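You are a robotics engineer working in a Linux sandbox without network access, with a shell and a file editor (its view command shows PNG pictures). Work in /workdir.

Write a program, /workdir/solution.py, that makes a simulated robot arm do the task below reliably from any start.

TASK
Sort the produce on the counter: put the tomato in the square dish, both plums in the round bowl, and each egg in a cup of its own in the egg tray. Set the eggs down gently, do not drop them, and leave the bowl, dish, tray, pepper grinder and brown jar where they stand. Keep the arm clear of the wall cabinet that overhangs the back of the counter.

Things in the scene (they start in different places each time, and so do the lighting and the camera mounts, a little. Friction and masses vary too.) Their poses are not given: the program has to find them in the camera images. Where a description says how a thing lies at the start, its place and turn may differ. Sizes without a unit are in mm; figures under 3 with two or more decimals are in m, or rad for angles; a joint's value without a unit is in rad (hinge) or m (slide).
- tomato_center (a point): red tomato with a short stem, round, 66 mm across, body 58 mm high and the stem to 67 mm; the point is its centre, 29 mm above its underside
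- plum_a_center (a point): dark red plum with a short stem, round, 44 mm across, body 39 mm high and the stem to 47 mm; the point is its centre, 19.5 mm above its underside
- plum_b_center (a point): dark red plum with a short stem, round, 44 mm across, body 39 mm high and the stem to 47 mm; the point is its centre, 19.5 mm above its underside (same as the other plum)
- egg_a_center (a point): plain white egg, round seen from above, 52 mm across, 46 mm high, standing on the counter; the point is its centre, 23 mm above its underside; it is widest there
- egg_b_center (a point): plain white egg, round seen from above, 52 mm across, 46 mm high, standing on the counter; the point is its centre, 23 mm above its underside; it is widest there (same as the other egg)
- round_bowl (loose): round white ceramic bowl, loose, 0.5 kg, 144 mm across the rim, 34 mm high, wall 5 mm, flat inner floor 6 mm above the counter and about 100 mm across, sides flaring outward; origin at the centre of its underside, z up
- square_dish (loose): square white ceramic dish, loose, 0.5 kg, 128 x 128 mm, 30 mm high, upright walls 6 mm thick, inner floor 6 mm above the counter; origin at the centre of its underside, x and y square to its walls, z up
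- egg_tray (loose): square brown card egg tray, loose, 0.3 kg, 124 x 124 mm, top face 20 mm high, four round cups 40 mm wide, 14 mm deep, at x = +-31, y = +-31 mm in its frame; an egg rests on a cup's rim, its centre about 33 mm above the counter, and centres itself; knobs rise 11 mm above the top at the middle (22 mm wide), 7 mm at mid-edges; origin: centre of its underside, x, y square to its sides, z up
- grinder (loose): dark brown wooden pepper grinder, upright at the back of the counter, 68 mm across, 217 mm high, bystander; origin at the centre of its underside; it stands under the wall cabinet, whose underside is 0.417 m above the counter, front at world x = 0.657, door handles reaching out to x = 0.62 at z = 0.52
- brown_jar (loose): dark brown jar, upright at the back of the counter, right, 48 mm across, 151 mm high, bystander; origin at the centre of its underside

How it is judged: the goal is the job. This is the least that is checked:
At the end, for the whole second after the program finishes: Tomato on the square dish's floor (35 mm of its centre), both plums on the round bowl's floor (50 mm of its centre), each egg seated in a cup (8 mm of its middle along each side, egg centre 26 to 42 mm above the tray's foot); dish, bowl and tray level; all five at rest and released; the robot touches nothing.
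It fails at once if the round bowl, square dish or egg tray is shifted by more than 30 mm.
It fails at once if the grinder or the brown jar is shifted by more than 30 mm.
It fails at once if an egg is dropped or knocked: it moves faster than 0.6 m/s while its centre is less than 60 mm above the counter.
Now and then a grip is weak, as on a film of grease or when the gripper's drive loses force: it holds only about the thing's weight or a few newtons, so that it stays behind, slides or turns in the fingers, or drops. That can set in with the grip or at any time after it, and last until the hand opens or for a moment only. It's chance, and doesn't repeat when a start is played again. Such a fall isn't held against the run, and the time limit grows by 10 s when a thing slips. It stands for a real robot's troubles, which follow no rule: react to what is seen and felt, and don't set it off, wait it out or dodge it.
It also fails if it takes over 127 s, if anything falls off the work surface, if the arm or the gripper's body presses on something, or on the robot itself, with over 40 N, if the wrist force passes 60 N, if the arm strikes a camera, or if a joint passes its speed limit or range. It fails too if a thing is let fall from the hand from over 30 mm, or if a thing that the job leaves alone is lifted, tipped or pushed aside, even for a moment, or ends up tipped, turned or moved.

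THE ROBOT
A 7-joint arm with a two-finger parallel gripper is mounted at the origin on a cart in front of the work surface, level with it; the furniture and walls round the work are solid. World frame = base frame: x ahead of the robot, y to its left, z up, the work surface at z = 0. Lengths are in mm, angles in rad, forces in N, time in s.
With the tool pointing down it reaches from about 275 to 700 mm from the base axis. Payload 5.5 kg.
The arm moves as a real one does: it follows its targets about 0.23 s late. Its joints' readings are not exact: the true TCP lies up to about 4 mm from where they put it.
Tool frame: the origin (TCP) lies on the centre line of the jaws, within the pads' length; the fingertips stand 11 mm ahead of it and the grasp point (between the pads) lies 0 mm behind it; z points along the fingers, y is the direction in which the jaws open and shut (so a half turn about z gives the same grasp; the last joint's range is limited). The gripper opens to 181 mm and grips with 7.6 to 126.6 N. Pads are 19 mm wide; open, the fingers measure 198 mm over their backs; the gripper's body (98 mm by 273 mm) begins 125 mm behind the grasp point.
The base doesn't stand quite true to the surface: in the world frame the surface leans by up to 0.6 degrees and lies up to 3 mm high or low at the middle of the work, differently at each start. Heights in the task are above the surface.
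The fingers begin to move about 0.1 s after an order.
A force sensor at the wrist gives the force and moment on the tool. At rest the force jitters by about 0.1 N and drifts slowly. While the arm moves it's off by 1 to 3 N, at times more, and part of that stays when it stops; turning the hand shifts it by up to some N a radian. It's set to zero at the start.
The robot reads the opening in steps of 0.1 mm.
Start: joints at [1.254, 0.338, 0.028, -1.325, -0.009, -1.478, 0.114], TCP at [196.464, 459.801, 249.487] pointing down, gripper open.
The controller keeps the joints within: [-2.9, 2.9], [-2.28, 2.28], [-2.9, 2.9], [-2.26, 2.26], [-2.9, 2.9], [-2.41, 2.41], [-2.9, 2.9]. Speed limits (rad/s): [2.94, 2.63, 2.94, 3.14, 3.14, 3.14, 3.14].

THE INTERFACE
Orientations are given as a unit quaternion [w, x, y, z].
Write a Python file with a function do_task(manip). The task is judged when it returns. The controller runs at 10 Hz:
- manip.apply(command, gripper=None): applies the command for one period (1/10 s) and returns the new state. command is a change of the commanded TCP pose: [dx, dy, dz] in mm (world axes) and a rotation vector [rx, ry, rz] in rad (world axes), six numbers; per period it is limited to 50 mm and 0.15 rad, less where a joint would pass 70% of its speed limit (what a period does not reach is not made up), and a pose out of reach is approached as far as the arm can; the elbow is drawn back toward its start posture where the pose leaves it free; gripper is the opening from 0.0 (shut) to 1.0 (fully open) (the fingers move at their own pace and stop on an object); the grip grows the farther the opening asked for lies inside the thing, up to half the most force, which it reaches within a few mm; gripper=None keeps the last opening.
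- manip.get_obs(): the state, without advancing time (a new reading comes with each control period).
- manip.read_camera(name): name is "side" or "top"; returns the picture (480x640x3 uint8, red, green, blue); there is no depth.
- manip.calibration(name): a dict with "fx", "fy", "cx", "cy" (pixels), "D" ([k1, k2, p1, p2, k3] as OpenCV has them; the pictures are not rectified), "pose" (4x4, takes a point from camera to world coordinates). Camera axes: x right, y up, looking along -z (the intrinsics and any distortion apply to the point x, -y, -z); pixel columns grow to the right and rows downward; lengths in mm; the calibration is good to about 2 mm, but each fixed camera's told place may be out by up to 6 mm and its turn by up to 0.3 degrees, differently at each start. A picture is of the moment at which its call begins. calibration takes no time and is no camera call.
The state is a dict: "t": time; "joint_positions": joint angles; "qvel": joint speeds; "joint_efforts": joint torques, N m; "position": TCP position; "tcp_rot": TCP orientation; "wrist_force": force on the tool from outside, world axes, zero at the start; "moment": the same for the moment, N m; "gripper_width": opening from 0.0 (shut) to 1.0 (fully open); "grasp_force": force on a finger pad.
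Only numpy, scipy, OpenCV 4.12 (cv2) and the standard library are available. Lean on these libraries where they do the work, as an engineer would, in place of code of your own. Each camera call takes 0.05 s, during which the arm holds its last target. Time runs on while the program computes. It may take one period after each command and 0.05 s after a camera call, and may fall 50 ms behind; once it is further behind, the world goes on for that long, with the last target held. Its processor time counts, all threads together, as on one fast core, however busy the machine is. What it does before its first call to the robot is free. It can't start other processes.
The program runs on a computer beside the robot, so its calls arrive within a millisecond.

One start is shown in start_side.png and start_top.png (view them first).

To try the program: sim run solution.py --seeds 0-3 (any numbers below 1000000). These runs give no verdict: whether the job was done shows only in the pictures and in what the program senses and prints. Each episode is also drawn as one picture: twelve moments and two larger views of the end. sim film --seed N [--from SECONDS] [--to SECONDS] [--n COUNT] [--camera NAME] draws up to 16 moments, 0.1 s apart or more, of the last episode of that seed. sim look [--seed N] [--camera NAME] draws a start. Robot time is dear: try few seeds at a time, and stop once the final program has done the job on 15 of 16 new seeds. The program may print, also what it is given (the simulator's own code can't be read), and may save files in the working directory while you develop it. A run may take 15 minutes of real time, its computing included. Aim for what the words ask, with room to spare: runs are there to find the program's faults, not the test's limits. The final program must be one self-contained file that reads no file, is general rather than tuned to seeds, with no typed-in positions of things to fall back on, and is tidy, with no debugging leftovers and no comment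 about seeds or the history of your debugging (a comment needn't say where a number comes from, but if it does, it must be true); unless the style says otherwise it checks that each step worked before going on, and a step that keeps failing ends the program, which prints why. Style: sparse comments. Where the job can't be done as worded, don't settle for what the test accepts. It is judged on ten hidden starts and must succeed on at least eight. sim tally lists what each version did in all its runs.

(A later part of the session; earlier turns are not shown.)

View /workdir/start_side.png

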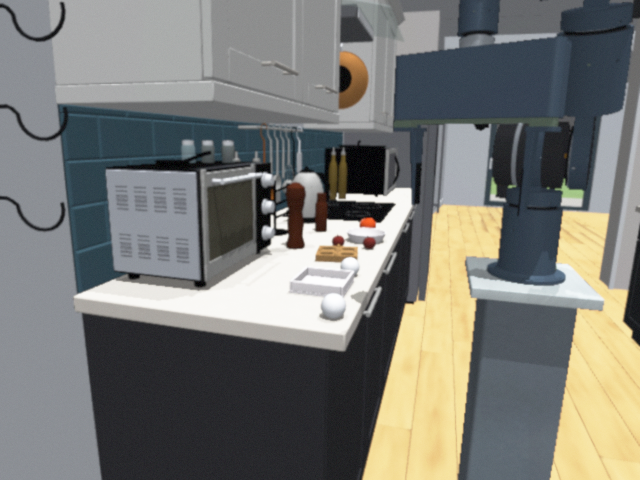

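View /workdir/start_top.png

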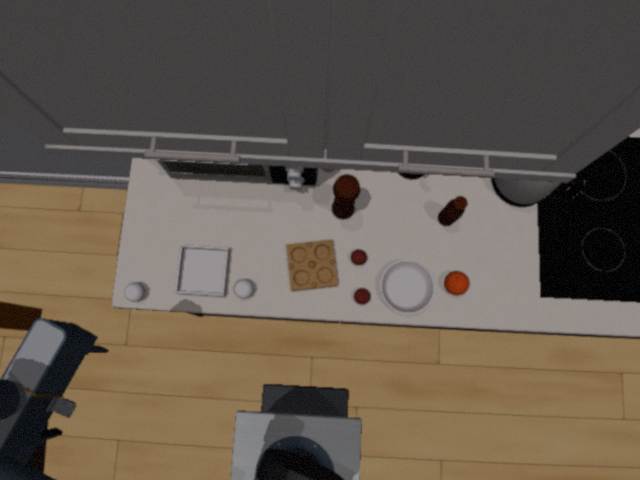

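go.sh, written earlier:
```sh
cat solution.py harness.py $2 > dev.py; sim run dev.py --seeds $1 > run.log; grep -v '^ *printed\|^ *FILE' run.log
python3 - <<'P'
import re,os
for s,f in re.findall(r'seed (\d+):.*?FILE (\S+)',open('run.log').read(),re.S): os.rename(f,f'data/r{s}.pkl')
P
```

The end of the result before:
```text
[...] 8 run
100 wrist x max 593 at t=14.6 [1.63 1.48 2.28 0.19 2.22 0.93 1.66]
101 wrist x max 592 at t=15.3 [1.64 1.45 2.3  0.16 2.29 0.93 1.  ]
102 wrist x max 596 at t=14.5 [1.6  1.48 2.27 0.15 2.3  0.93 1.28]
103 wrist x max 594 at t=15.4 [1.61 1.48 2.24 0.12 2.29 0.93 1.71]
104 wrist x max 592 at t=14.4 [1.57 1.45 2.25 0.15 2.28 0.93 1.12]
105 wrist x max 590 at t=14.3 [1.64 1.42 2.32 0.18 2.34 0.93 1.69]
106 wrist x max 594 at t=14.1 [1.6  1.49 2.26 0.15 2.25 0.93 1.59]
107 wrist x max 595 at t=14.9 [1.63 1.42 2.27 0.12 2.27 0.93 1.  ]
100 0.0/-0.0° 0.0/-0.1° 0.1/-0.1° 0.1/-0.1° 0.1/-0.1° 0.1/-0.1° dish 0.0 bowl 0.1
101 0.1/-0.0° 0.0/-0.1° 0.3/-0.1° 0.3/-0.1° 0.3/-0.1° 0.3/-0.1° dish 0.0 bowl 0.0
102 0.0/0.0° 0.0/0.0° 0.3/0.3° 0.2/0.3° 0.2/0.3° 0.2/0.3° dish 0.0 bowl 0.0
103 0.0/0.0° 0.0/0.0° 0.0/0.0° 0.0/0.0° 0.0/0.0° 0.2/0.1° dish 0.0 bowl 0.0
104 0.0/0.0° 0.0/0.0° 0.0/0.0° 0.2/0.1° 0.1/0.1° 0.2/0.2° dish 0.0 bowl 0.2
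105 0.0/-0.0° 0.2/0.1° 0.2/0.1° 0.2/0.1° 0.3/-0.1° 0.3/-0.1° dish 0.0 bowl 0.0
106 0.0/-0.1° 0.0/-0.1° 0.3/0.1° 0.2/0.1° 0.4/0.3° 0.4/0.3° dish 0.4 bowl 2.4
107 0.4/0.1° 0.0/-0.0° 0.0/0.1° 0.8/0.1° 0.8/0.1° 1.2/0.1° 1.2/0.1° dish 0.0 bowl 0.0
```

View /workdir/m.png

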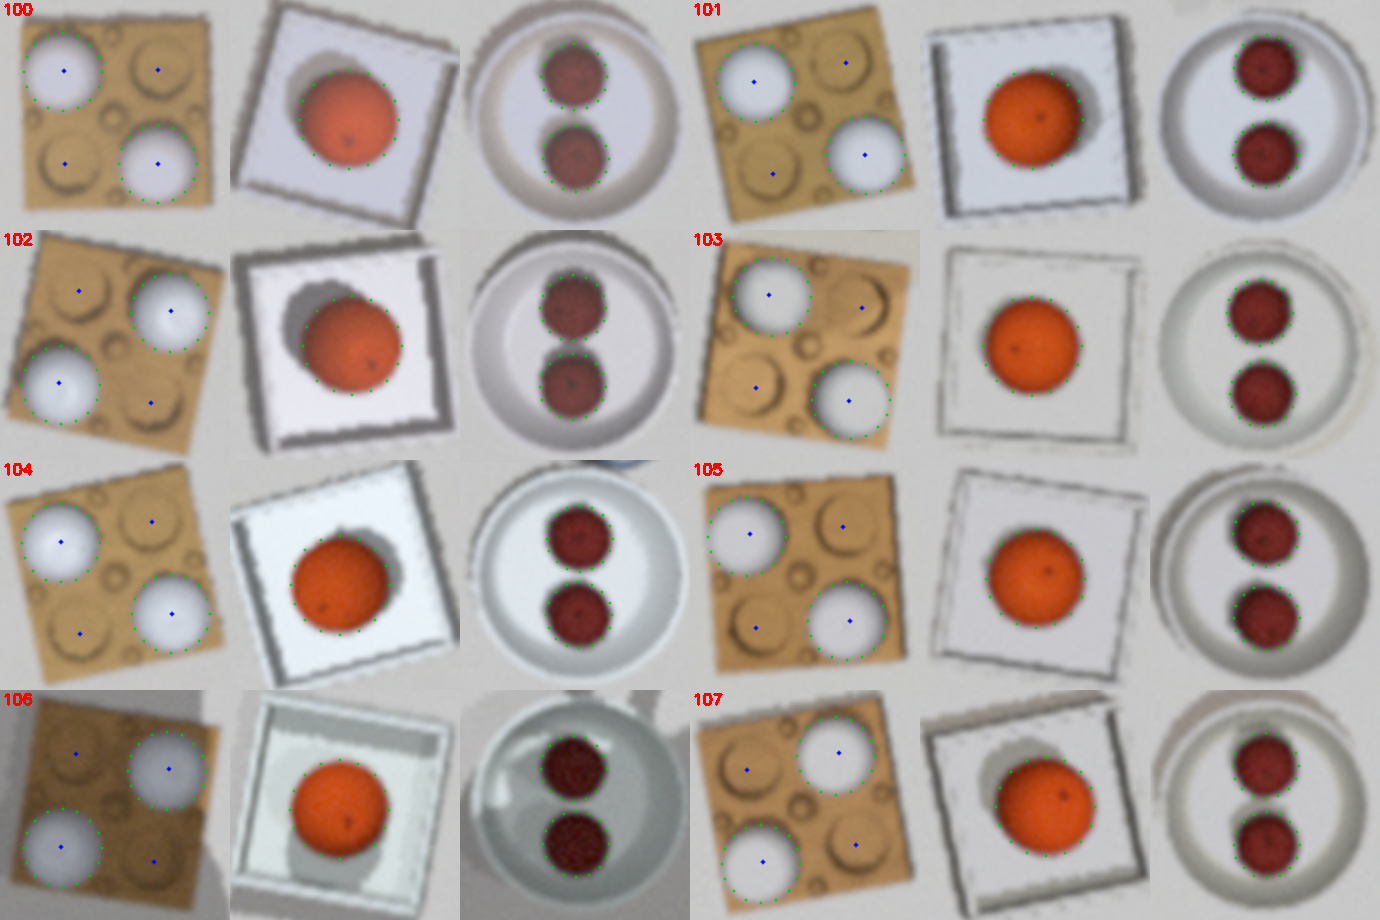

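```bash
cd /workdir; python3 plot.py 107 42.8 46.4 | cut -c1-90; sed -i 's/j.survey();/j.survey();j.find_produce(j.view());/' dry.py; python3 dry.py; sed -n '/^class Arm/,$p' solution.py
```

```text

42.9 dz   0.0 p  455.2  163.9  28.1 F  -4.1   2.9  -0.4 g 50.0 w 51.1 gf 0.0
43.0 dz   0.0 p  455.2  163.9  28.1 F  -4.0   3.0  -0.5 g 49.0 w 50.2 gf 8.0
43.0 dz   0.0 p  455.2  164.0  28.1 F  -4.0   3.0  -0.4 g 49.0 w 49.7 gf 28.5
43.1 dz   0.0 p  455.2  163.9  28.1 F  -4.0   2.9  -0.4 g 49.0 w 49.7 gf 28.6
43.2 dz   0.0 p  455.2  163.9  28.1 F  -3.9   3.0  -0.4 g 49.0 w 50.3 gf 3.2
43.4 dz   0.0 p  455.2  163.9  28.1 F  -3.9   2.9  -0.5 g 50.3 w 50.3 gf 2.9
43.5 dz   0.0 p  455.2  163.9  28.1 F  -3.9   2.9  -0.5 g 58.2 w 50.3 gf 2.0
43.5 dz   0.0 p  455.2  163.9  28.1 F  -3.9   3.0  -0.4 g 66.1 w 56.9 gf 0.0
43.6 dz   0.0 p  455.2  163.9  28.1 F  -3.8   3.0  -0.5 g 74.0 w 64.6 gf 0.0
43.8 dz   0.0 p  455.2  163.9  28.1 F  -3.9   3.0  -0.3 g 74.0 w 72.5 gf 0.0
43.9 dz   0.0 p  455.2  163.9  28.1 F  -3.9   2.9  -0.4 g 74.0 w 73.8 gf 0.0
44.0 dz   0.0 p  455.2  163.9  28.1 F  -3.9   3.0  -0.5 g 74.0 w 74.0 gf 0.0
44.0 dz   0.0 p  455.2  163.9  28.1 F  -3.9   2.9  -0.4 g 70.0 w 74.0 gf 0.0
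44.1 dz   0.0 p  455.2  163.9  28.1 F  -3.9   2.9  -0.5 g 66.0 w 70.5 gf 0.0
44.2 dz   0.0 p  455.2  163.9  28.1 F  -3.9   2.9  -0.3 g 62.0 w 66.6 gf 0.0
44.4 dz   0.0 p  455.2  163.9  28.1 F  -3.9   2.9  -0.4 g 58.0 w 62.7 gf 0.0
44.5 dz   0.0 p  455.2  163.9  28.1 F  -3.9   2.9  -0.5 g 54.0 w 58.6 gf 0.0
44.5 dz   0.0 p  455.2  163.9  28.1 F  -3.9   3.0  -0.2 g 53.0 w 54.6 gf 0.0
44.6 dz   0.0 p  455.2  163.9  28.1 F  -3.9   3.0  -0.5 g 52.0 w 53.2 gf 0.0
44.8 dz   0.0 p  455.2  163.9  28.1 F  -4.0   2.9  -0.4 g 51.0 w 52.1 gf 0.0
44.9 dz   0.0 p  455.2  163.9  28.1 F  -3.9   2.9  -0.4 g 50.0 w 51.1 gf 0.0
45.0 dz   0.0 p  455.3  164.0  28.1 F  -3.7   3.0  -0.4 g 49.0 w 50.2 gf 4.5
45.0 dz   0.0 p  455.3  163.9  28.1 F  -3.7   3.0  -0.0 g 49.0 w 49.7 gf 25.4
45.1 dz   0.0 p  455.3  163.9  28.1 F  -3.7   3.0  -0.1 g 49.0 w 49.7 gf 25.5
45.2 dz   0.0 p  455.2  163.9  28.1 F  -3.8   2.8  -0.3 g 49.0 w 50.3 gf 2.5
45.4 dz   0.0 p  455.2  163.9  28.0 F  -3.8   2.9  -0.4 g 50.3 w 50.3 gf 2.2
45.5 dz   0.0 p  455.2  163.9  28.1 F  -3.9   2.9  -0.4 g 58.2 w 50.3 gf 1.6
45.5 dz   0.0 p  455.1  163.9  28.1 F  -3.9   2.9  -0.6 g 66.1 w 56.9 gf 0.0
45.6 dz   0.0 p  455.1  163.9  28.1 F  -3.9   2.9  -0.5 g 74.0 w 64.6 gf 0.0
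45.8 dz   0.0 p  455.1  163.9  28.1 F  -3.9   2.9  -0.5 g 74.0 w 72.5 gf 0.0
45.9 dz   0.0 p  455.1  163.9  28.1 F  -4.2   2.7  -0.6 g 74.0 w 73.8 gf 0.0
46.0 dz   0.0 p  455.4  164.0  28.1 F  -3.9   2.8  -0.5 g 74.0 w 74.0 gf 0.0
46.0 dz   1.3 p  455.4  164.0  28.1 F  -4.0   2.8  -0.5 g 74.0 w 74.0 gf 0.0
46.1 dz   4.0 p  455.7  164.1  28.5 F  -4.1   2.6  -0.7 g 74.0 w 74.0 gf 0.0
46.2 dz   7.9 p  455.7  164.0  29.8 F  -3.5   3.4  -0.7 g 74.0 w 74.0 gf 0.0
46.4 dz  11.9 p  452.0  162.1  32.7 F  -4.7   2.3  -1.8 g 74.0 w 74.0 gf 0.0
[(8.5, 11), (8.6, 11), (8.7, 13), (8.8, 8), (16.3, 8), (16.4, 8), (16.5, 9), (24.2, 9), (2
0 | t 25/21 b28 | p 32/8 b48 | e 37/9 b44 | e 29/11 b26 | p 23/8 b116
1 | p 62/9 b65 | t 79/21 b33 | e 23/9 b36 | e 50/10 b71 | p 65/8 b61
2 | t 21/20 b34 | e 25/10 b91 | p 50/10 b142 | e 49/10 b38 | p 40/8 b45
3 | t 26/21 b36 | e 27/10 b58 | p 44/9 b150 | e 31/9 b49 | p 61/8 b46
4 | t 48/20 b36 | e 74/10 b40 | p 22/10 b82 | e 25/9 b34 | p 37/8 b105
5 | t 54/20 b28 | e 41/10 b47 | p 53/8 b54 | e 43/10 b38 | p 23/8 b34
6 | t 41/21 b34 | e 61/10 b50 | e 32/9 b87 | p 22/9 b83 | p 25/8 b95
7 | e 80/10 b32 | t 54/20 b35 | p 20/9 b92 | e 44/9 b39 | p 21/8 b49
8 | t 65/21 b56 | e 35/10 b36 | p 34/9 b74 | e 46/10 b44 | p 45/8 b47
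9 | e 25/11 b46 | t 77/22 b73 | p 30/8 b37 | e 21/10 b35 | p 50/8 b77
10 | t 31/22 b36 | e 50/10 b38 | e 26/11 b95 | p 46/9 b33 | p 22/8 b49
11 | t 50/21 b55 | p 23/8 b53 | e 54/10 b82 | e 22/8 b31 | p 95/9 b54
12 | e 22/10 b48 | t 46/22 b46 | e 59/9 b38 | p 28/10 b119 | p 20/9 b35
13 | t 116/20 b33 | e 22/9 b37 | p 20/8 b106 | p 60/8 b52 | e 48/10 b64
14 | t 40/22 b40 | e 26/10 b114 | e 69/9 b72 | p 44/10 b58 | p 41/8 b98
15 | e 25/12 b26 | p 22/8 b54 | t 95/21 b31 | e 21/9 b45 | p 31/9 b33
16 | t 39/21 b38 | e 33/10 b39 | p 22/9 b86 | e 22/9 b60 | p 70/8 b101
17 | e 49/10 b54 | t 21/20 b36 | p 44/8 b35 | e 31/8 b59 | p 77/8 b32
18 | t 23/20 b40 | e 45/10 b98 | p 36/8 b98 | e 55/10 b60 | p 83/8 b32
19 | t 45/21 b36 | e 25/11 b41 | e 64/9 b58 | p 40/9 b74 | p 91/8 b48
20 | e 90/10 b61 | t 88/20 b74 | p 24/8 b39 | e 51/10 b31 | p 16/8 b35
21 | t 27/21 b31 | e 48/10 b93 | p 70/8 b45 | e 83/10 b32 | p 23/8 b48
22 | e 36/11 b89 | p 44/9 b66 | t 43/22 b38 | e 34/11 b46 | p 20/8 b29
23 | t 33/21 b45 | p 43/8 b79 | e 46/10 b50 | e 59/10 b26 | p 51/8 b81
class Arm:
    def __init__(self, manip):
        self.manip = manip
        self.state = manip.get_obs()
        self.surface = np.poly1d([0.0])  # counter height along y
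        self.opening = OPENING
        self.holding = False
        self.resync()
        heading = self.rotation.apply([1, 0, 0])
        self.pose = np.r_[self.position, np.arctan2(heading[1], heading[0]), 0.0]

    @property
    def width(self):
        return self.state["gripper_width"] * OPENING

    @property
    def height(self):
        return self.state["position"][2] - self.surface(self.state["position"][1])

    def measured(self):
        return np.array(self.state["position"]), Rotation.from_quat(self.state["tcp_rot"], scalar_first=True)

    def resync(self):
        self.position, self.rotation = self.measured()

    def step(self, pose=None):
        if pose is not None:
            self.pose = pose
        position, rotation = self.pose[:3] + (0, 0, self.surface(self.pose[1])), orientation(self.pose)
        command = np.r_[position - self.position, (rotation * self.rotation.inv()).as_rotvec()]
        self.position, self.rotation = position, rotation
        if self.holding and self.state["grasp_force"] < HOLD_FORCE:
            # Close up on an item that turns or slides in the fingers.
            self.opening = min(self.opening, self.width - (3 if self.is_empty() else SQUEEZE))
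        self.state = self.manip.apply(command, float(np.clip(self.opening / OPENING, 0, 1)))

    def wait(self, periods):
        for _ in range(periods):
            self.step()

    def follow(self, route, speed, stop=None):
        """Run along a list of poses with smooth ramps; False if stop() ended it early."""
        legs = np.diff(route, axis=0)
        seconds = np.sqrt((norm(legs[:, :3]) / speed) ** 2 + (legs[:, 3] / 1.1) ** 2 + (legs[:, 4] / 0.6) ** 2)
        clock = np.r_[0, np.cumsum(seconds)]
        pace = np.convolve(np.ones(int(clock[-1] * 10) + 1), [1, 2, 3, 3, 2, 1])
        for t in np.cumsum(pace) / pace.sum() * clock[-1]:
            self.step(np.array([np.interp(t, clock, column) for column in route.T]))
            if stop and stop():
                return False
        return True

    def move_z(self, z, speed, stop=None):
        return self.follow(np.array([self.pose, with_z(self.pose, z)]), speed, stop)

    def settle(self, tolerance=1.0):
        for _ in range(3):
            for _ in range(10):
                position, rotation = self.measured()
                if norm(position - self.position) < tolerance and (rotation * self.rotation.inv()).magnitude() < 0.02:
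                    return
                self.step()
            if norm(position - self.position) > 40:
                break
            self.resync()
            tolerance += 0.5
        raise Failure("the arm does not reach its target")

    def feeler(self, limit):
        """A test for an upward push on the tool, relative to the present reading."""
        zero = self.state["wrist_force"][2]
        return lambda: self.state["wrist_force"][2] - zero > limit

    def touch_down(self, highest, lowest, stop=None):
        """Feel downward, slowest between the heights where a touch is due; returns its height, or None."""
        forces = [self.state["wrist_force"][2]]
        highest = min(highest, self.pose[2])
        heights = np.r_[np.arange(self.pose[2], highest, -0.22 * CREEP), np.arange(highest, lowest, -0.1 * CREEP)]
        for z in np.r_[heights[1:].clip(lowest), [lowest] * 3]:
            if stop and stop():
                break
            self.step(with_z(self.pose, z))
            forces.append(self.state["wrist_force"][2])
            if forces[-1] - np.median(forces[:-1]) > 1.5:
                touch = self.height
                self.step(with_z(self.pose, touch + 0.6))
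                return touch
        return None

    def grip(self, diameter):
        """Close slowly until the pads press; False unless something of that size is held firmly."""
        while self.opening > diameter - 16:
            if self.state["grasp_force"] > 4:
                self.opening = self.width - SQUEEZE
                self.wait(3)
                self.holding = abs(self.width - diameter + 4) < 8 and self.state["grasp_force"] > 4
                return self.holding
            self.opening -= 4 if self.opening > diameter + 3 else 1
            self.step()
        return False

    def is_empty(self):
        return self.state["grasp_force"] < 0.1

    def release(self, opening):
        self.holding = False
        for self.opening in np.linspace(self.width, opening, 4):
            self.step()
        self.wait(3)


# ---------------------------------------------------------------- the job

# Poses in which the arm leaves the top camera's view of the counter free.
LOOKOUTS = np.array([(x, y, 130, 0.6 * np.arctan2(y, x), 0)
                     for x, y in ((290, 320), (290, 160), (290, 0), (230, -190), (190, -330))])


def jaw_gap(room):
    """Play on each side of an item, sharing the room evenly between the finger's two faces."""
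    return np.clip(room / 2, 3, 11)


class Job:
    def __init__(self, manip):
        self.manip = manip
        self.camera = Camera(manip.calibration("top"))
        self.arm = Arm(manip)
        self.camera_error = np.zeros((2, 2))  # slope along y and offset, for x and for y
        self.scene = None
        self.trust = None
        self.seen_tray = None

    def view(self):
        return View(self.camera, [self.manip.read_camera("top") for _ in range(3)])

    def locate(self, thing, z):
        """From plan coordinates to the arm's, for a thing seen at height z."""
        xy = thing.xy - np.array([thing.xy[1], 1]) @ self.camera_error
        return replace(thing, xy=self.camera.slide(xy, PLAN_Z, z + self.arm.surface(xy[1])))

    def survey(self):
        view = self.view()
        self.seen_tray, dish = view.tray(), view.dish()
        bowl, tall = view.bowl(dish), view.bystanders()
        fixtures = [self.seen_tray, dish, bowl, *tall]
        # White crockery has egg-like curves, so an egg there needs a better score.
        crockery = (norm(PLAN - bowl.xy) < 72) | (abs(dish.local(PLAN)).max(-1) < 64)
        hidden = view.hidden_by(tall[0]) | view.hidden_by(tall[1]) | (PLAN[..., 0] > APPLIANCE_X + 60)
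        self.trust = np.where(crockery, 0.8, 1.0) * ~hidden
        self.scene = Scene(fixtures)
        self.find_produce(view)
        self.calibrate()
        self.scene = Scene([self.locate(thing, PLAN_Z) for thing in fixtures])

    def find_produce(self, view):
        self.scene.produce = []
        for seen in view.red_fruit(self.trust > 0) + view.eggs(self.trust):
            seen.base = self.scene.rest_height(self.locate(seen, CENTRE[seen.kind] + FLOOR).xy)
            self.scene.produce.append(self.locate(seen, CENTRE[seen.kind] + seen.base))

    def travel(self, goal, tolerance=3.0):
        self.arm.follow(self.scene.route(self.arm.pose, goal), 380)
        self.arm.settle(tolerance)

    def calibrate(self):
        """On each side, show the fingertips to the camera and feel for the counter."""
        self.arm.opening = 0.0
        ys, shifts, levels = zip(*[self.calibrate_near(y) for y in (320, -330)])
        self.camera_error = np.polyfit(ys, shifts, 1)
        self.arm.surface = np.poly1d(np.polyfit(ys, levels, 1))

    def calibrate_near(self, y):
        arm = self.arm
        spots = np.mgrid[540:621:10, y - 100:y + 101:10].reshape(2, -1).T.astype(float)
        poses = np.column_stack([at_height(spots, TIP), np.zeros(len(spots)), least_lean(spots)])
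        room = clearance(self.scene.others(), tool_points(poses, finger_points(0)))
        merit = np.minimum(room, 40) + np.minimum(self.scene.body_clearance(poses), 30) - 0.03 * norm(spots - (580, y))
        merit[[self.scene.ground(xy) > 0 for xy in spots]] = -np.inf
        for _ in range(3):
            pose = poses[merit.argmax()]
            merit[norm(spots - pose[:2]) < 50] = -np.inf
            self.travel(np.r_[pose[:2], TRAVEL_Z, 0, 0.66], 1.5)
            measured = arm.measured()
            shift = self.view().fingertip_shift(*measured)
            if shift is None:
                continue
            tip_drop = TIP * np.cos(pose[4]) + PAD_HALF * np.sin(pose[4])
            arm.follow(np.array([arm.pose, with_z(pose, tip_drop + 12)]), 130)
            arm.settle(2)
            touch = arm.touch_down(tip_drop + 12, tip_drop - 14)
            arm.move_z(TRAVEL_Z, 300)
            if touch is not None:
                return pose[1], shift, touch - tip_drop
        raise Failure("cannot see the fingertips or feel the counter")

    def look(self):
        """Step aside and find the produce afresh, from a second lookout if some is not seen."""
        order = np.argsort(norm(LOOKOUTS[:, :2] - self.arm.pose[:2]))
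        for lookout in LOOKOUTS[order[[0, 2]]]:
            self.travel(lookout, 15)
            view = self.view()
            tray = view.tray_near(self.seen_tray)
            if 3 < norm(tray.xy - self.seen_tray.xy) < 12:
                self.seen_tray, self.scene.fixtures["tray"] = tray, self.locate(tray, PLAN_Z)
            self.find_produce(view)
            if not self.missing():
                return

    def missing(self):
        kinds = [item.kind for item in self.scene.produce]
        return [kind for kind, count in COUNT.items() if kinds.count(kind) < count]

    def pick(self, move):
        arm, diameter = self.arm, 2 * RADIUS[move.item.kind]
        arm.opening = opening = diameter + 2 * jaw_gap(move.pick_room)
        self.travel(with_z(move.pick, TRAVEL_Z))
        z, tight = move.pick[2], move.pick_room < 11
        if not arm.move_z(z + 35 * tight, 90, arm.feeler(7)) or (tight and arm.touch_down(z, z) is not None):
            arm.step(with_z(arm.pose, arm.height + 5))
            raise Mishap("the fingers met something on the way down")
        arm.settle()
        for _ in range(2):
            if arm.grip(diameter):
                return
            print(f"{move.item.kind}: the grip does not feel firm")
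            arm.release(opening)
        raise Mishap("it could not be gripped")

    def carry(self, route, speed):
        arm = self.arm
        while not arm.follow(np.vstack([arm.pose, route]), speed, arm.is_empty):
            arm.wait(3)
            if arm.is_empty():
                arm.release(arm.width + 15)
                raise Mishap("it slipped from the fingers")
            route = route[norm(route - arm.pose).argmin():]

    def deliver(self, move):
        arm, item, xy = self.arm, move.item, move.drop[:2]
        diameter = 2 * RADIUS[item.kind]
        route = self.scene.carry_route(move)
        seat = self.scene.rest_height(xy) + move.pick[2] - item.base
        self.pick(move)
        self.carry(route[:1], 90)
        self.carry(route[1:], 220)
        self.carry(with_z(move.drop, seat + 12)[None], 70)
        arm.settle(3)
        # A weakly held item slides up unfelt, so stop before the fingertips can land.
        tip_drop = move.drop[2] - tool_points(move.drop[None], finger_points(diameter))[..., 2].min()
        arm.touch_down(seat + 5, max(seat - 5, self.scene.ground(xy) + tip_drop + 2.5), arm.is_empty)
        arm.release(diameter + 2 * min(jaw_gap(move.drop_room), 6))

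    def run(self):
        self.survey()
        self.look()
        tries = dict.fromkeys(COUNT, 0)
        while unsorted := [item for item in self.scene.produce if not self.scene.is_sorted(item)]:
            move = min(map(self.scene.transfer, unsorted),
                       key=lambda m: m.cost + 0.03 * abs(m.pick[1] - self.arm.pose[1]))
            kind = move.item.kind
            if np.isinf(move.cost):
                raise Failure(f"the {kind} cannot be moved without hitting something")
            tries[kind] += 1
            if tries[kind] > COUNT[kind] + 3:
                raise Failure(f"the {kind} is still not in place after repeated tries")
            try:
                self.deliver(move)
            except Mishap as mishap:
                print(f"{kind}: {mishap}")
            self.arm.move_z(TRAVEL_Z, 180)
            self.look()
        if self.missing():
            raise Failure("cannot find: " + ", ".join(self.missing()))


def do_task(manip):
    try:
        Job(manip).run()
        print("All five are seen in their places.")
    except Failure as failure:
        print(f"Stopped: {failure}.")
```

```bash
cd /workdir; python3 -m pyflakes solution.py 2>&1 | head -3; awk 'length>120' solution.py | wc -l; grep -n 'open(\|seed\|pickle' solution.py; sim run solution.py --seeds 200-207 | tee final.log; python3 - <<'E'
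import re,cv2,numpy as np
F=re.findall(r'picture: (\S+)',open('final.log').read())
T=[cv2.resize(cv2.imread(f)[810:1010,90:560],None,fx=2,fy=2,interpolation=cv2.INTER_CUBIC) for f in F]
cv2.imwrite('m.png',np.vstack([np.hstack(T[i:i+2]) for i in range(0,len(T),2)]))
E
sim tally | tail -20
```

View /workdir/m.png

```text
0
seed 200: ran (98.73 s, 1.58 s of it while the program computed)
  peaks (forces smoothed over 0.04 s; joint_speed as a share of its limit): {'wrist_N': 17.77, 'joint_speed': 0.42}
  printed:
    All five are seen in their places.
seed 201: ran (101.21 s, 1.56 s of it while the program computed)
  peaks (forces smoothed over 0.04 s; joint_speed as a share of its limit): {'wrist_N': 15.31, 'joint_speed': 0.44}
  printed:
    All five are seen in their places.
seed 202: ran (97.39 s, 1.44 s of it while the program computed)
  peaks (forces smoothed over 0.04 s; joint_speed as a share of its limit): {'wrist_N': 15.6, 'joint_speed': 0.43}
  printed:
    All five are seen in their places.
seed 203: ran (95.69 s, 1.64 s of it while the program computed)
  peaks (forces smoothed over 0.04 s; joint_speed as a share of its limit): {'wrist_N': 21.4, 'joint_speed': 0.48}
  printed:
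    All five are seen in their places.
seed 204: ran (94.78 s, 1.43 s of it while the program computed)
  peaks (forces smoothed over 0.04 s; joint_speed as a share of its limit): {'wrist_N': 15.76, 'joint_speed': 0.56}
  printed:
    All five are seen in their places.
seed 205: ran (96.97 s, 1.52 s of it while the program computed)
  peaks (forces smoothed over 0.04 s; joint_speed as a share of its limit): {'wrist_N': 18.04, 'joint_speed': 0.5}
  printed:
    All five are seen in their places.
seed 206: ran (93.4 s, 1.65 s of it while the program computed)
  peaks (forces smoothed over 0.04 s; joint_speed as a share of its limit): {'wrist_N': 20.04, 'joint_speed': 0.48}
  printed:
    All five are seen in their places.
seed 207: ran (98.42 s, 1.57 s of it while the program computed)
  peaks (forces smoothed over 0.04 s; joint_speed as a share of its limit): {'wrist_N': 24.47, 'joint_speed': 0.43}
  printed:
    All five are seen in their places.
seed 200 drawn, picture: /workdir/pics/film_61_200.png
seed 201 drawn, picture: /workdir/pics/film_61_201.png
seed 202 drawn, picture: /workdir/pics/film_61_202.png
seed 203 drawn, picture: /workdir/pics/film_61_203.png
seed 204 drawn, picture: /workdir/pics/film_61_204.png
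seed 205 drawn, picture: /workdir/pics/film_61_205.png
seed 206 drawn, picture: /workdir/pics/film_61_206.png
seed 207 drawn, picture: /workdir/pics/film_61_207.png
8 run
version 1, grab.py: 2 runs, on seeds 0-1; peak wrist force 0 N, highest fall 0 mm, largest shift of a thing to be left alone 0 mm
version 2, grab.py: 22 runs, on seeds 2-23; peak wrist force 0 N, highest fall 0 mm, largest shift of a thing to be left alone 0 mm
version 3, probe.py: 1 runs, on seeds 0; peak wrist force 2 N, highest fall 0 mm, largest shift of a thing to be left alone 0 mm
version 4, dev.py: 1 runs, on seeds 0; peak wrist force 57 N, highest fall 0 mm, largest shift of a thing to be left alone 2 mm
version 5, dev.py: 3 runs, on seeds 1-3; peak wrist force 21 N, highest fall 0 mm, largest shift of a thing to be left alone 33 mm
version 6, dev.py: 8 runs, on seeds 4-11; peak wrist force 27 N, highest fall 0 mm, largest shift of a thing to be left alone 5 mm
version 7, dev.py: 4 runs, on seeds 20-23; peak wrist force 22 N, highest fall 933 mm, largest shift of a thing to be left alone 0 mm
version 8, dev.py: 2 runs, on seeds 21,23; peak wrist force 41 N, highest fall 858 mm, largest shift of a thing to be left alone 30 mm
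version 9, dev.py: 2 runs, on seeds 15-16; peak wrist force 24 N, highest fall 0 mm, largest shift of a thing to be left alone 0 mm
version 10, dev.py: 8 runs, on seeds 100-107; peak wrist force 23 N, highest fall 0 mm, largest shift of a thing to be left alone 0 mm
version 11, solution.py as it stands: 8 runs, on seeds 200-207; peak wrist force 24 N, highest fall 0 mm, largest shift of a thing to be left alone 1 mm
```

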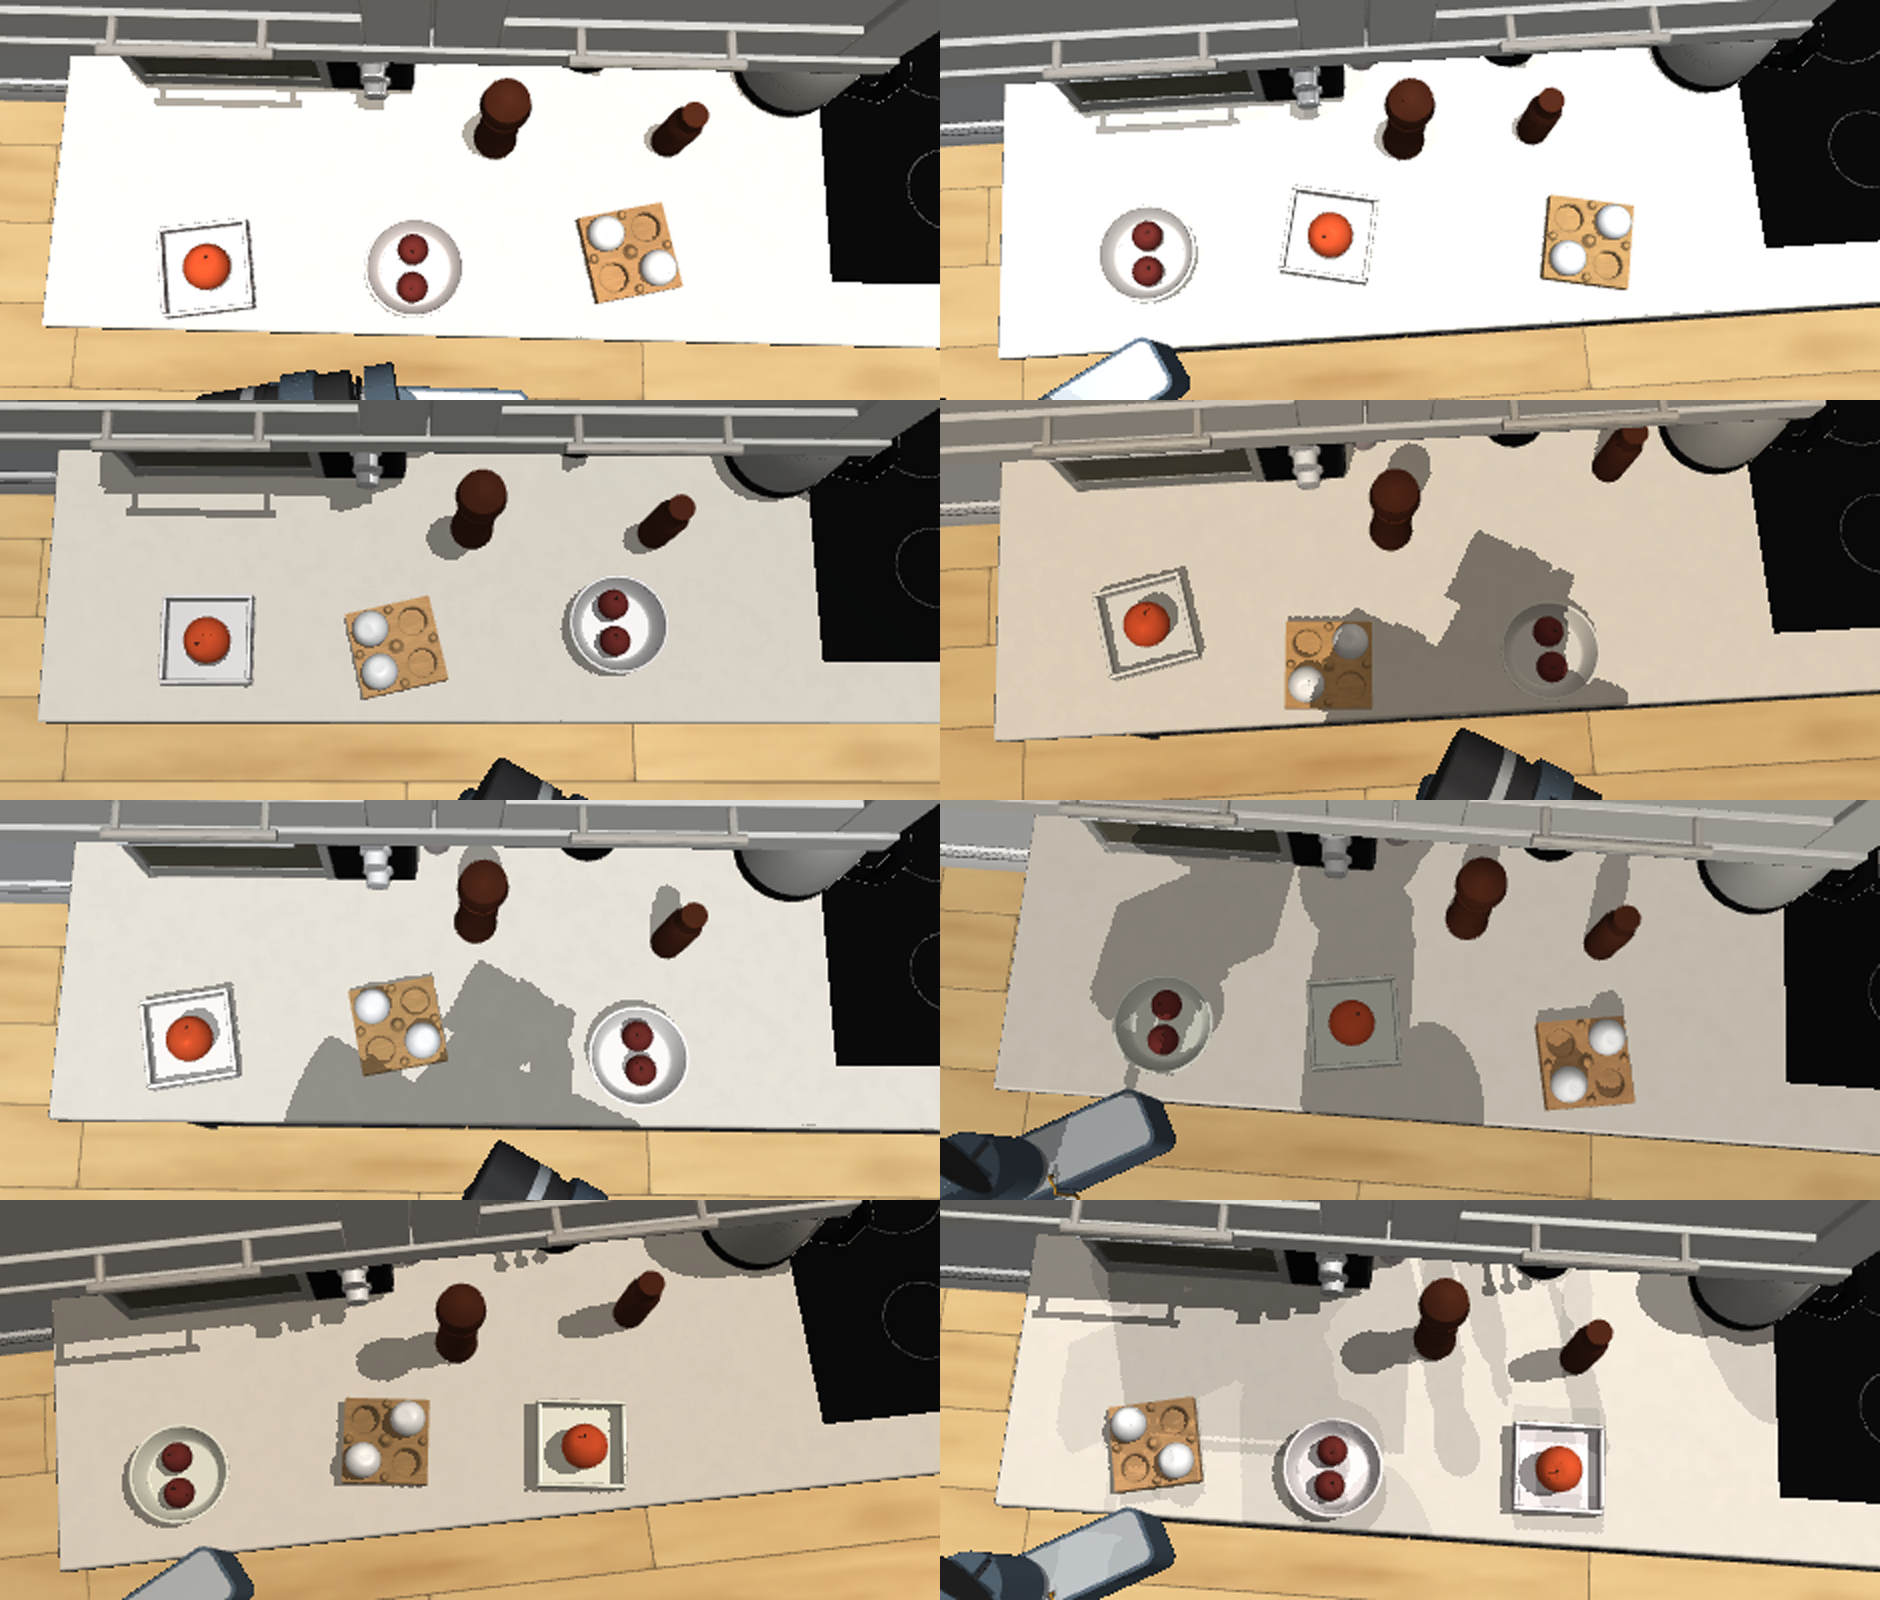

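```bash
cd /workdir; cat > by.py <<'E'
import pickle,sys
from solution import *
np.set_printoptions(precision=0,suppress=True,linewidth=200)
for s in sys.argv[1:]:
    d=pickle.load(open(f'data/r{s}.pkl','rb'));cam=Camera(d['cal']);L=d['log']
    B=[(t,View(cam,[im]).bystanders()) for t,im,o in d['views']];b0=B[0][1]
    print(s,[b.xy for b in b0],*[f"{t.strip()}:{norm(b[0].xy-b0[0].xy):.0f}/{norm(b[1].xy-b0[1].xy):.0f}" for t,b in B[1:]])
    P=np.array([Rotation.from_quat(o['tcp_rot'],scalar_first=True).apply(BODY)+o['position'] for _,_,o in L])
    for b in b0:
        c=distance(b,P).min(-1);i=c.argmin();print('    ',b.kind,'%.0f at t=%.1f'%(c[i],L[i][2]['t']),L[i][2]['position'],end='')
    print()
E
python3 by.py 1 2 3 21 $(seq 100 107)
```

```text
1 [array([ 694., -149.]), array([ 675., -271.])] 4.3:0/0 12.5:2/0 31.5:2/0 46.1:2/0 62.4:0/0 71.3:0/0 83.9:2/0 97.9:2/0
     grinder 51 at t=55.1 [ 488. -203.  100.]     jar 35 at t=58.7 [ 502. -307.   39.]
2 [array([657., -71.]), array([ 729., -268.])] 3.9:0/0 12.1:32/0 31.1:32/0 46.2:32/0 59.8:32/0 74.1:32/0 88.8:32/0
     grinder 24 at t=10.2 [624.  65. 107.]     jar 82 at t=14.8 [ 623. -380.   24.]
3 [array([ 689., -135.]), array([ 680., -293.])] 3.8:0/0 12.1:0/0 33.7:0/0 49.8:0/0 64.8:0/0 79.4:0/0 95.1:0/0
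     grinder 25 at t=15.2 [ 622. -241.   22.]     jar 28 at t=15.3 [ 622. -240.   21.]
21 [array([ 690., -136.]), array([ 690., -374.])] 3.8:0/0 12.4:0/0 18.6:0/0 33.0:0/0 46.5:0/0 59.4:0/306 60.7:0/306 75.9:0/306 77.4:0/306 91.8:0/306 93.6:0/306 104.4:29/306 105.8:29/306
     grinder -1 at t=97.7 [ 718. -101.   92.]     jar 52 at t=15.1 [ 612. -331.   25.]
100 [array([ 687., -114.]), array([ 686., -333.])] 3.7:2/0 12.2:2/0 19.0:0/0 33.8:0/0 50.5:2/0 65.2:0/0 81.6:0/0 95.8:0/0
     grinder 45 at t=74.1 [ 593. -159.   76.]     jar 62 at t=14.8 [ 592. -330.   25.]
101 [array([ 683., -107.]), array([ 691., -330.])] 3.8:0/0 12.8:0/0 19.8:0/0 34.7:0/0 52.0:0/0 67.7:0/0 83.3:0/0 99.5:0/0
     grinder 38 at t=44.6 [579.  32.  80.]     jar 62 at t=15.5 [ 602. -381.   24.]
102 [array([687., -74.]), array([ 714., -311.])] 3.7:0/0 12.1:0/0 19.6:0/0 37.4:0/0 53.2:0/0 67.8:2/0 81.4:2/0 96.0:0/0
     grinder 45 at t=28.3 [ 532. -155.   90.]     jar 68 at t=24.7 [ 560. -442.   24.]
103 [array([ 675., -135.]), array([ 730., -317.])] 4.1:2/0 13.1:0/0 20.5:0/0 33.7:0/0 50.6:0/0 65.7:0/0 81.8:0/0 98.9:2/0
     grinder 32 at t=89.9 [ 568. -206.   89.]     jar 92 at t=15.5 [ 612. -360.   25.]
104 [array([681., -72.]), array([ 677., -334.])] 3.7:0/0 12.1:0/0 19.5:0/0 34.3:0/0 49.9:0/0 65.2:0/0 81.4:0/0 95.9:0/0
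     grinder 22 at t=26.6 [ 557. -116.   81.]     jar 48 at t=14.6 [ 602. -391.   25.]
105 [array([ 696., -119.]), array([ 710., -290.])] 3.8:0/0 11.9:2/0 18.1:0/0 32.6:0/0 49.9:0/0 65.7:0/0 79.6:0/0 94.3:2/0
     grinder 56 at t=41.2 [ 592. -148.   84.]     jar 82 at t=14.4 [ 602. -430.   25.]
106 [array([692., -76.]), array([ 698., -311.])] 3.7:0/0 11.8:0/0 19.1:0/0 34.5:0/0 47.8:2/0 62.8:0/0 78.6:2/0 95.0:0/0
     grinder 41 at t=86.4 [ 593. -109.   78.]     jar 67 at t=14.3 [ 602. -341.   25.]
107 [array([ 684., -178.]), array([ 679., -351.])] 3.8:0/0 12.3:0/0 19.0:0/0 36.5:0/0 49.4:0/0 65.8:0/0 80.1:0/0 95.3:0/0 112.9:0/0
     grinder 34 at t=15.1 [ 613. -311.   24.]     jar 40 at t=15.0 [ 613. -310.   24.]
```

```bash
cd /workdir; python3 - <<'E'
s=open('solution.py').read()
def rep(a,b):
    global s
    assert s.count(a)==1,a
    s=s.replace(a,b)
rep('''for y in (-20, 20)], float)
''','''for y in (-20, 20)], float)
JAW_SPAN = np.array([(x, y, z) for x in (-14, 14) for y in np.linspace(-53, 53, 5) for z in (TIP, -30, -70, -110)])
''')
rep('''        points = tool_points(poses, BODY)
        return np.minimum(clearance(self.tall, points), APPLIANCE_X - points[..., 0].max(-1))
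''','''        """Room between the gripper, fingers included, and the tall things at the back."""
        body, jaws = tool_points(poses, BODY), tool_points(poses, JAW_SPAN)
        return np.minimum(clearance(self.tall, np.hstack([body, jaws])), APPLIANCE_X - body[..., 0].max(-1))
''')
s=s.replace("body_clearance","hand_clearance")
rep("body = self.hand_clearance","hand = self.hand_clearance");rep("(25 - body)","(25 - hand)");rep("(body < 10)","(hand < 10)")
rep("keep the gripper's body clear","keep the gripper clear")
rep('''        for self.opening in np.linspace(self.width, opening, 4):
''','''        for width in np.linspace(self.width, opening, 4):
            self.opening = width
''')
rep('''        for _ in range(2):
            if arm.grip''','''        for _ in range(3):
            if arm.grip''')
open('solution.py','w').write(s)
E
sed -i 's/apply(BODY)/apply(np.vstack([BODY,JAW_SPAN]))/' by.py
python3 dry.py | cut -c1-90 | head -24; bash go.sh 2 | grep -v -- '->'; bash go.sh 5| grep -v -- '->'; python3 by.py 2 5; sim tally | tail -1
```

```text
seed 2: ran (95.91 s, 1.66 s of it while the program computed)
  peaks (forces smoothed over 0.04 s; joint_speed as a share of its limit): {'wrist_N': 13.87, 'joint_speed': 0.54}
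      8.7 cal [620. 420.] [ 3.7 -0.5] 4.6
     17.6 cal [ 620. -380.] [-0.5  1.6] -0.4
     83.2 RESYNC [0.7 0.9 0.3]
    All five are seen in their places.
seed 2 drawn, picture: /workdir/pics/film_62_2.png
1 run
seed 5: ran (103.15 s, 1.6 s of it while the program computed)
  peaks (forces smoothed over 0.04 s; joint_speed as a share of its limit): {'wrist_N': 18.87, 'joint_speed': 0.53}
      4.3 RESYNC [ 1.  -1.9  0.3]
      7.0 RESYNC [-0.9  2.8  0.1]
      9.8 cal [620. 320.] [-4.5 -4.9] 3.9
     18.4 cal [ 620. -340.] [-9.3  1.2] -1.3
    All five are seen in their places.
seed 5 drawn, picture: /workdir/pics/film_63_5.png
1 run
2 [array([657., -71.]), array([ 729., -268.])] 3.9:0/0 12.2:0/0 19.7:0/0 34.4:0/0 49.3:0/0 63.7:0/0 78.4:0/0 94.4:0/0
     grinder 35 at t=87.6 [ 588. -192.   76.]     jar 82 at t=11.9 [ 622. -377.  107.]
5 [array([652., -55.]), array([ 726., -358.])] 4.3:0/0 12.9:0/0 20.4:0/0 36.4:0/0 52.0:0/0 68.2:0/0 83.7:0/0 101.6:0/0
     grinder 21 at t=30.1 [501.  21.  79.]     jar 63 at t=12.8 [ 621. -338.  106.]
The program as it stands hasn't run.
Traceback (most recent call last):
  File "/workdir/dry.py", line 15, in <module>
    o.append('%s %.0f/%.0f b%.0f'%(m.item.kind[0],m.pick_room,m.drop_room,sc.body_clearance(r).min()));m.item.xy=m.drop[:2];m.item.base=sc.rest_height(m.item.xy);y=m.drop[1]
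                                                                          ^^^^^^^^^^^^^^^^^
AttributeError: 'Scene' object has no attribute 'body_clearance'. Did you mean: 'hand_clearance'?
```

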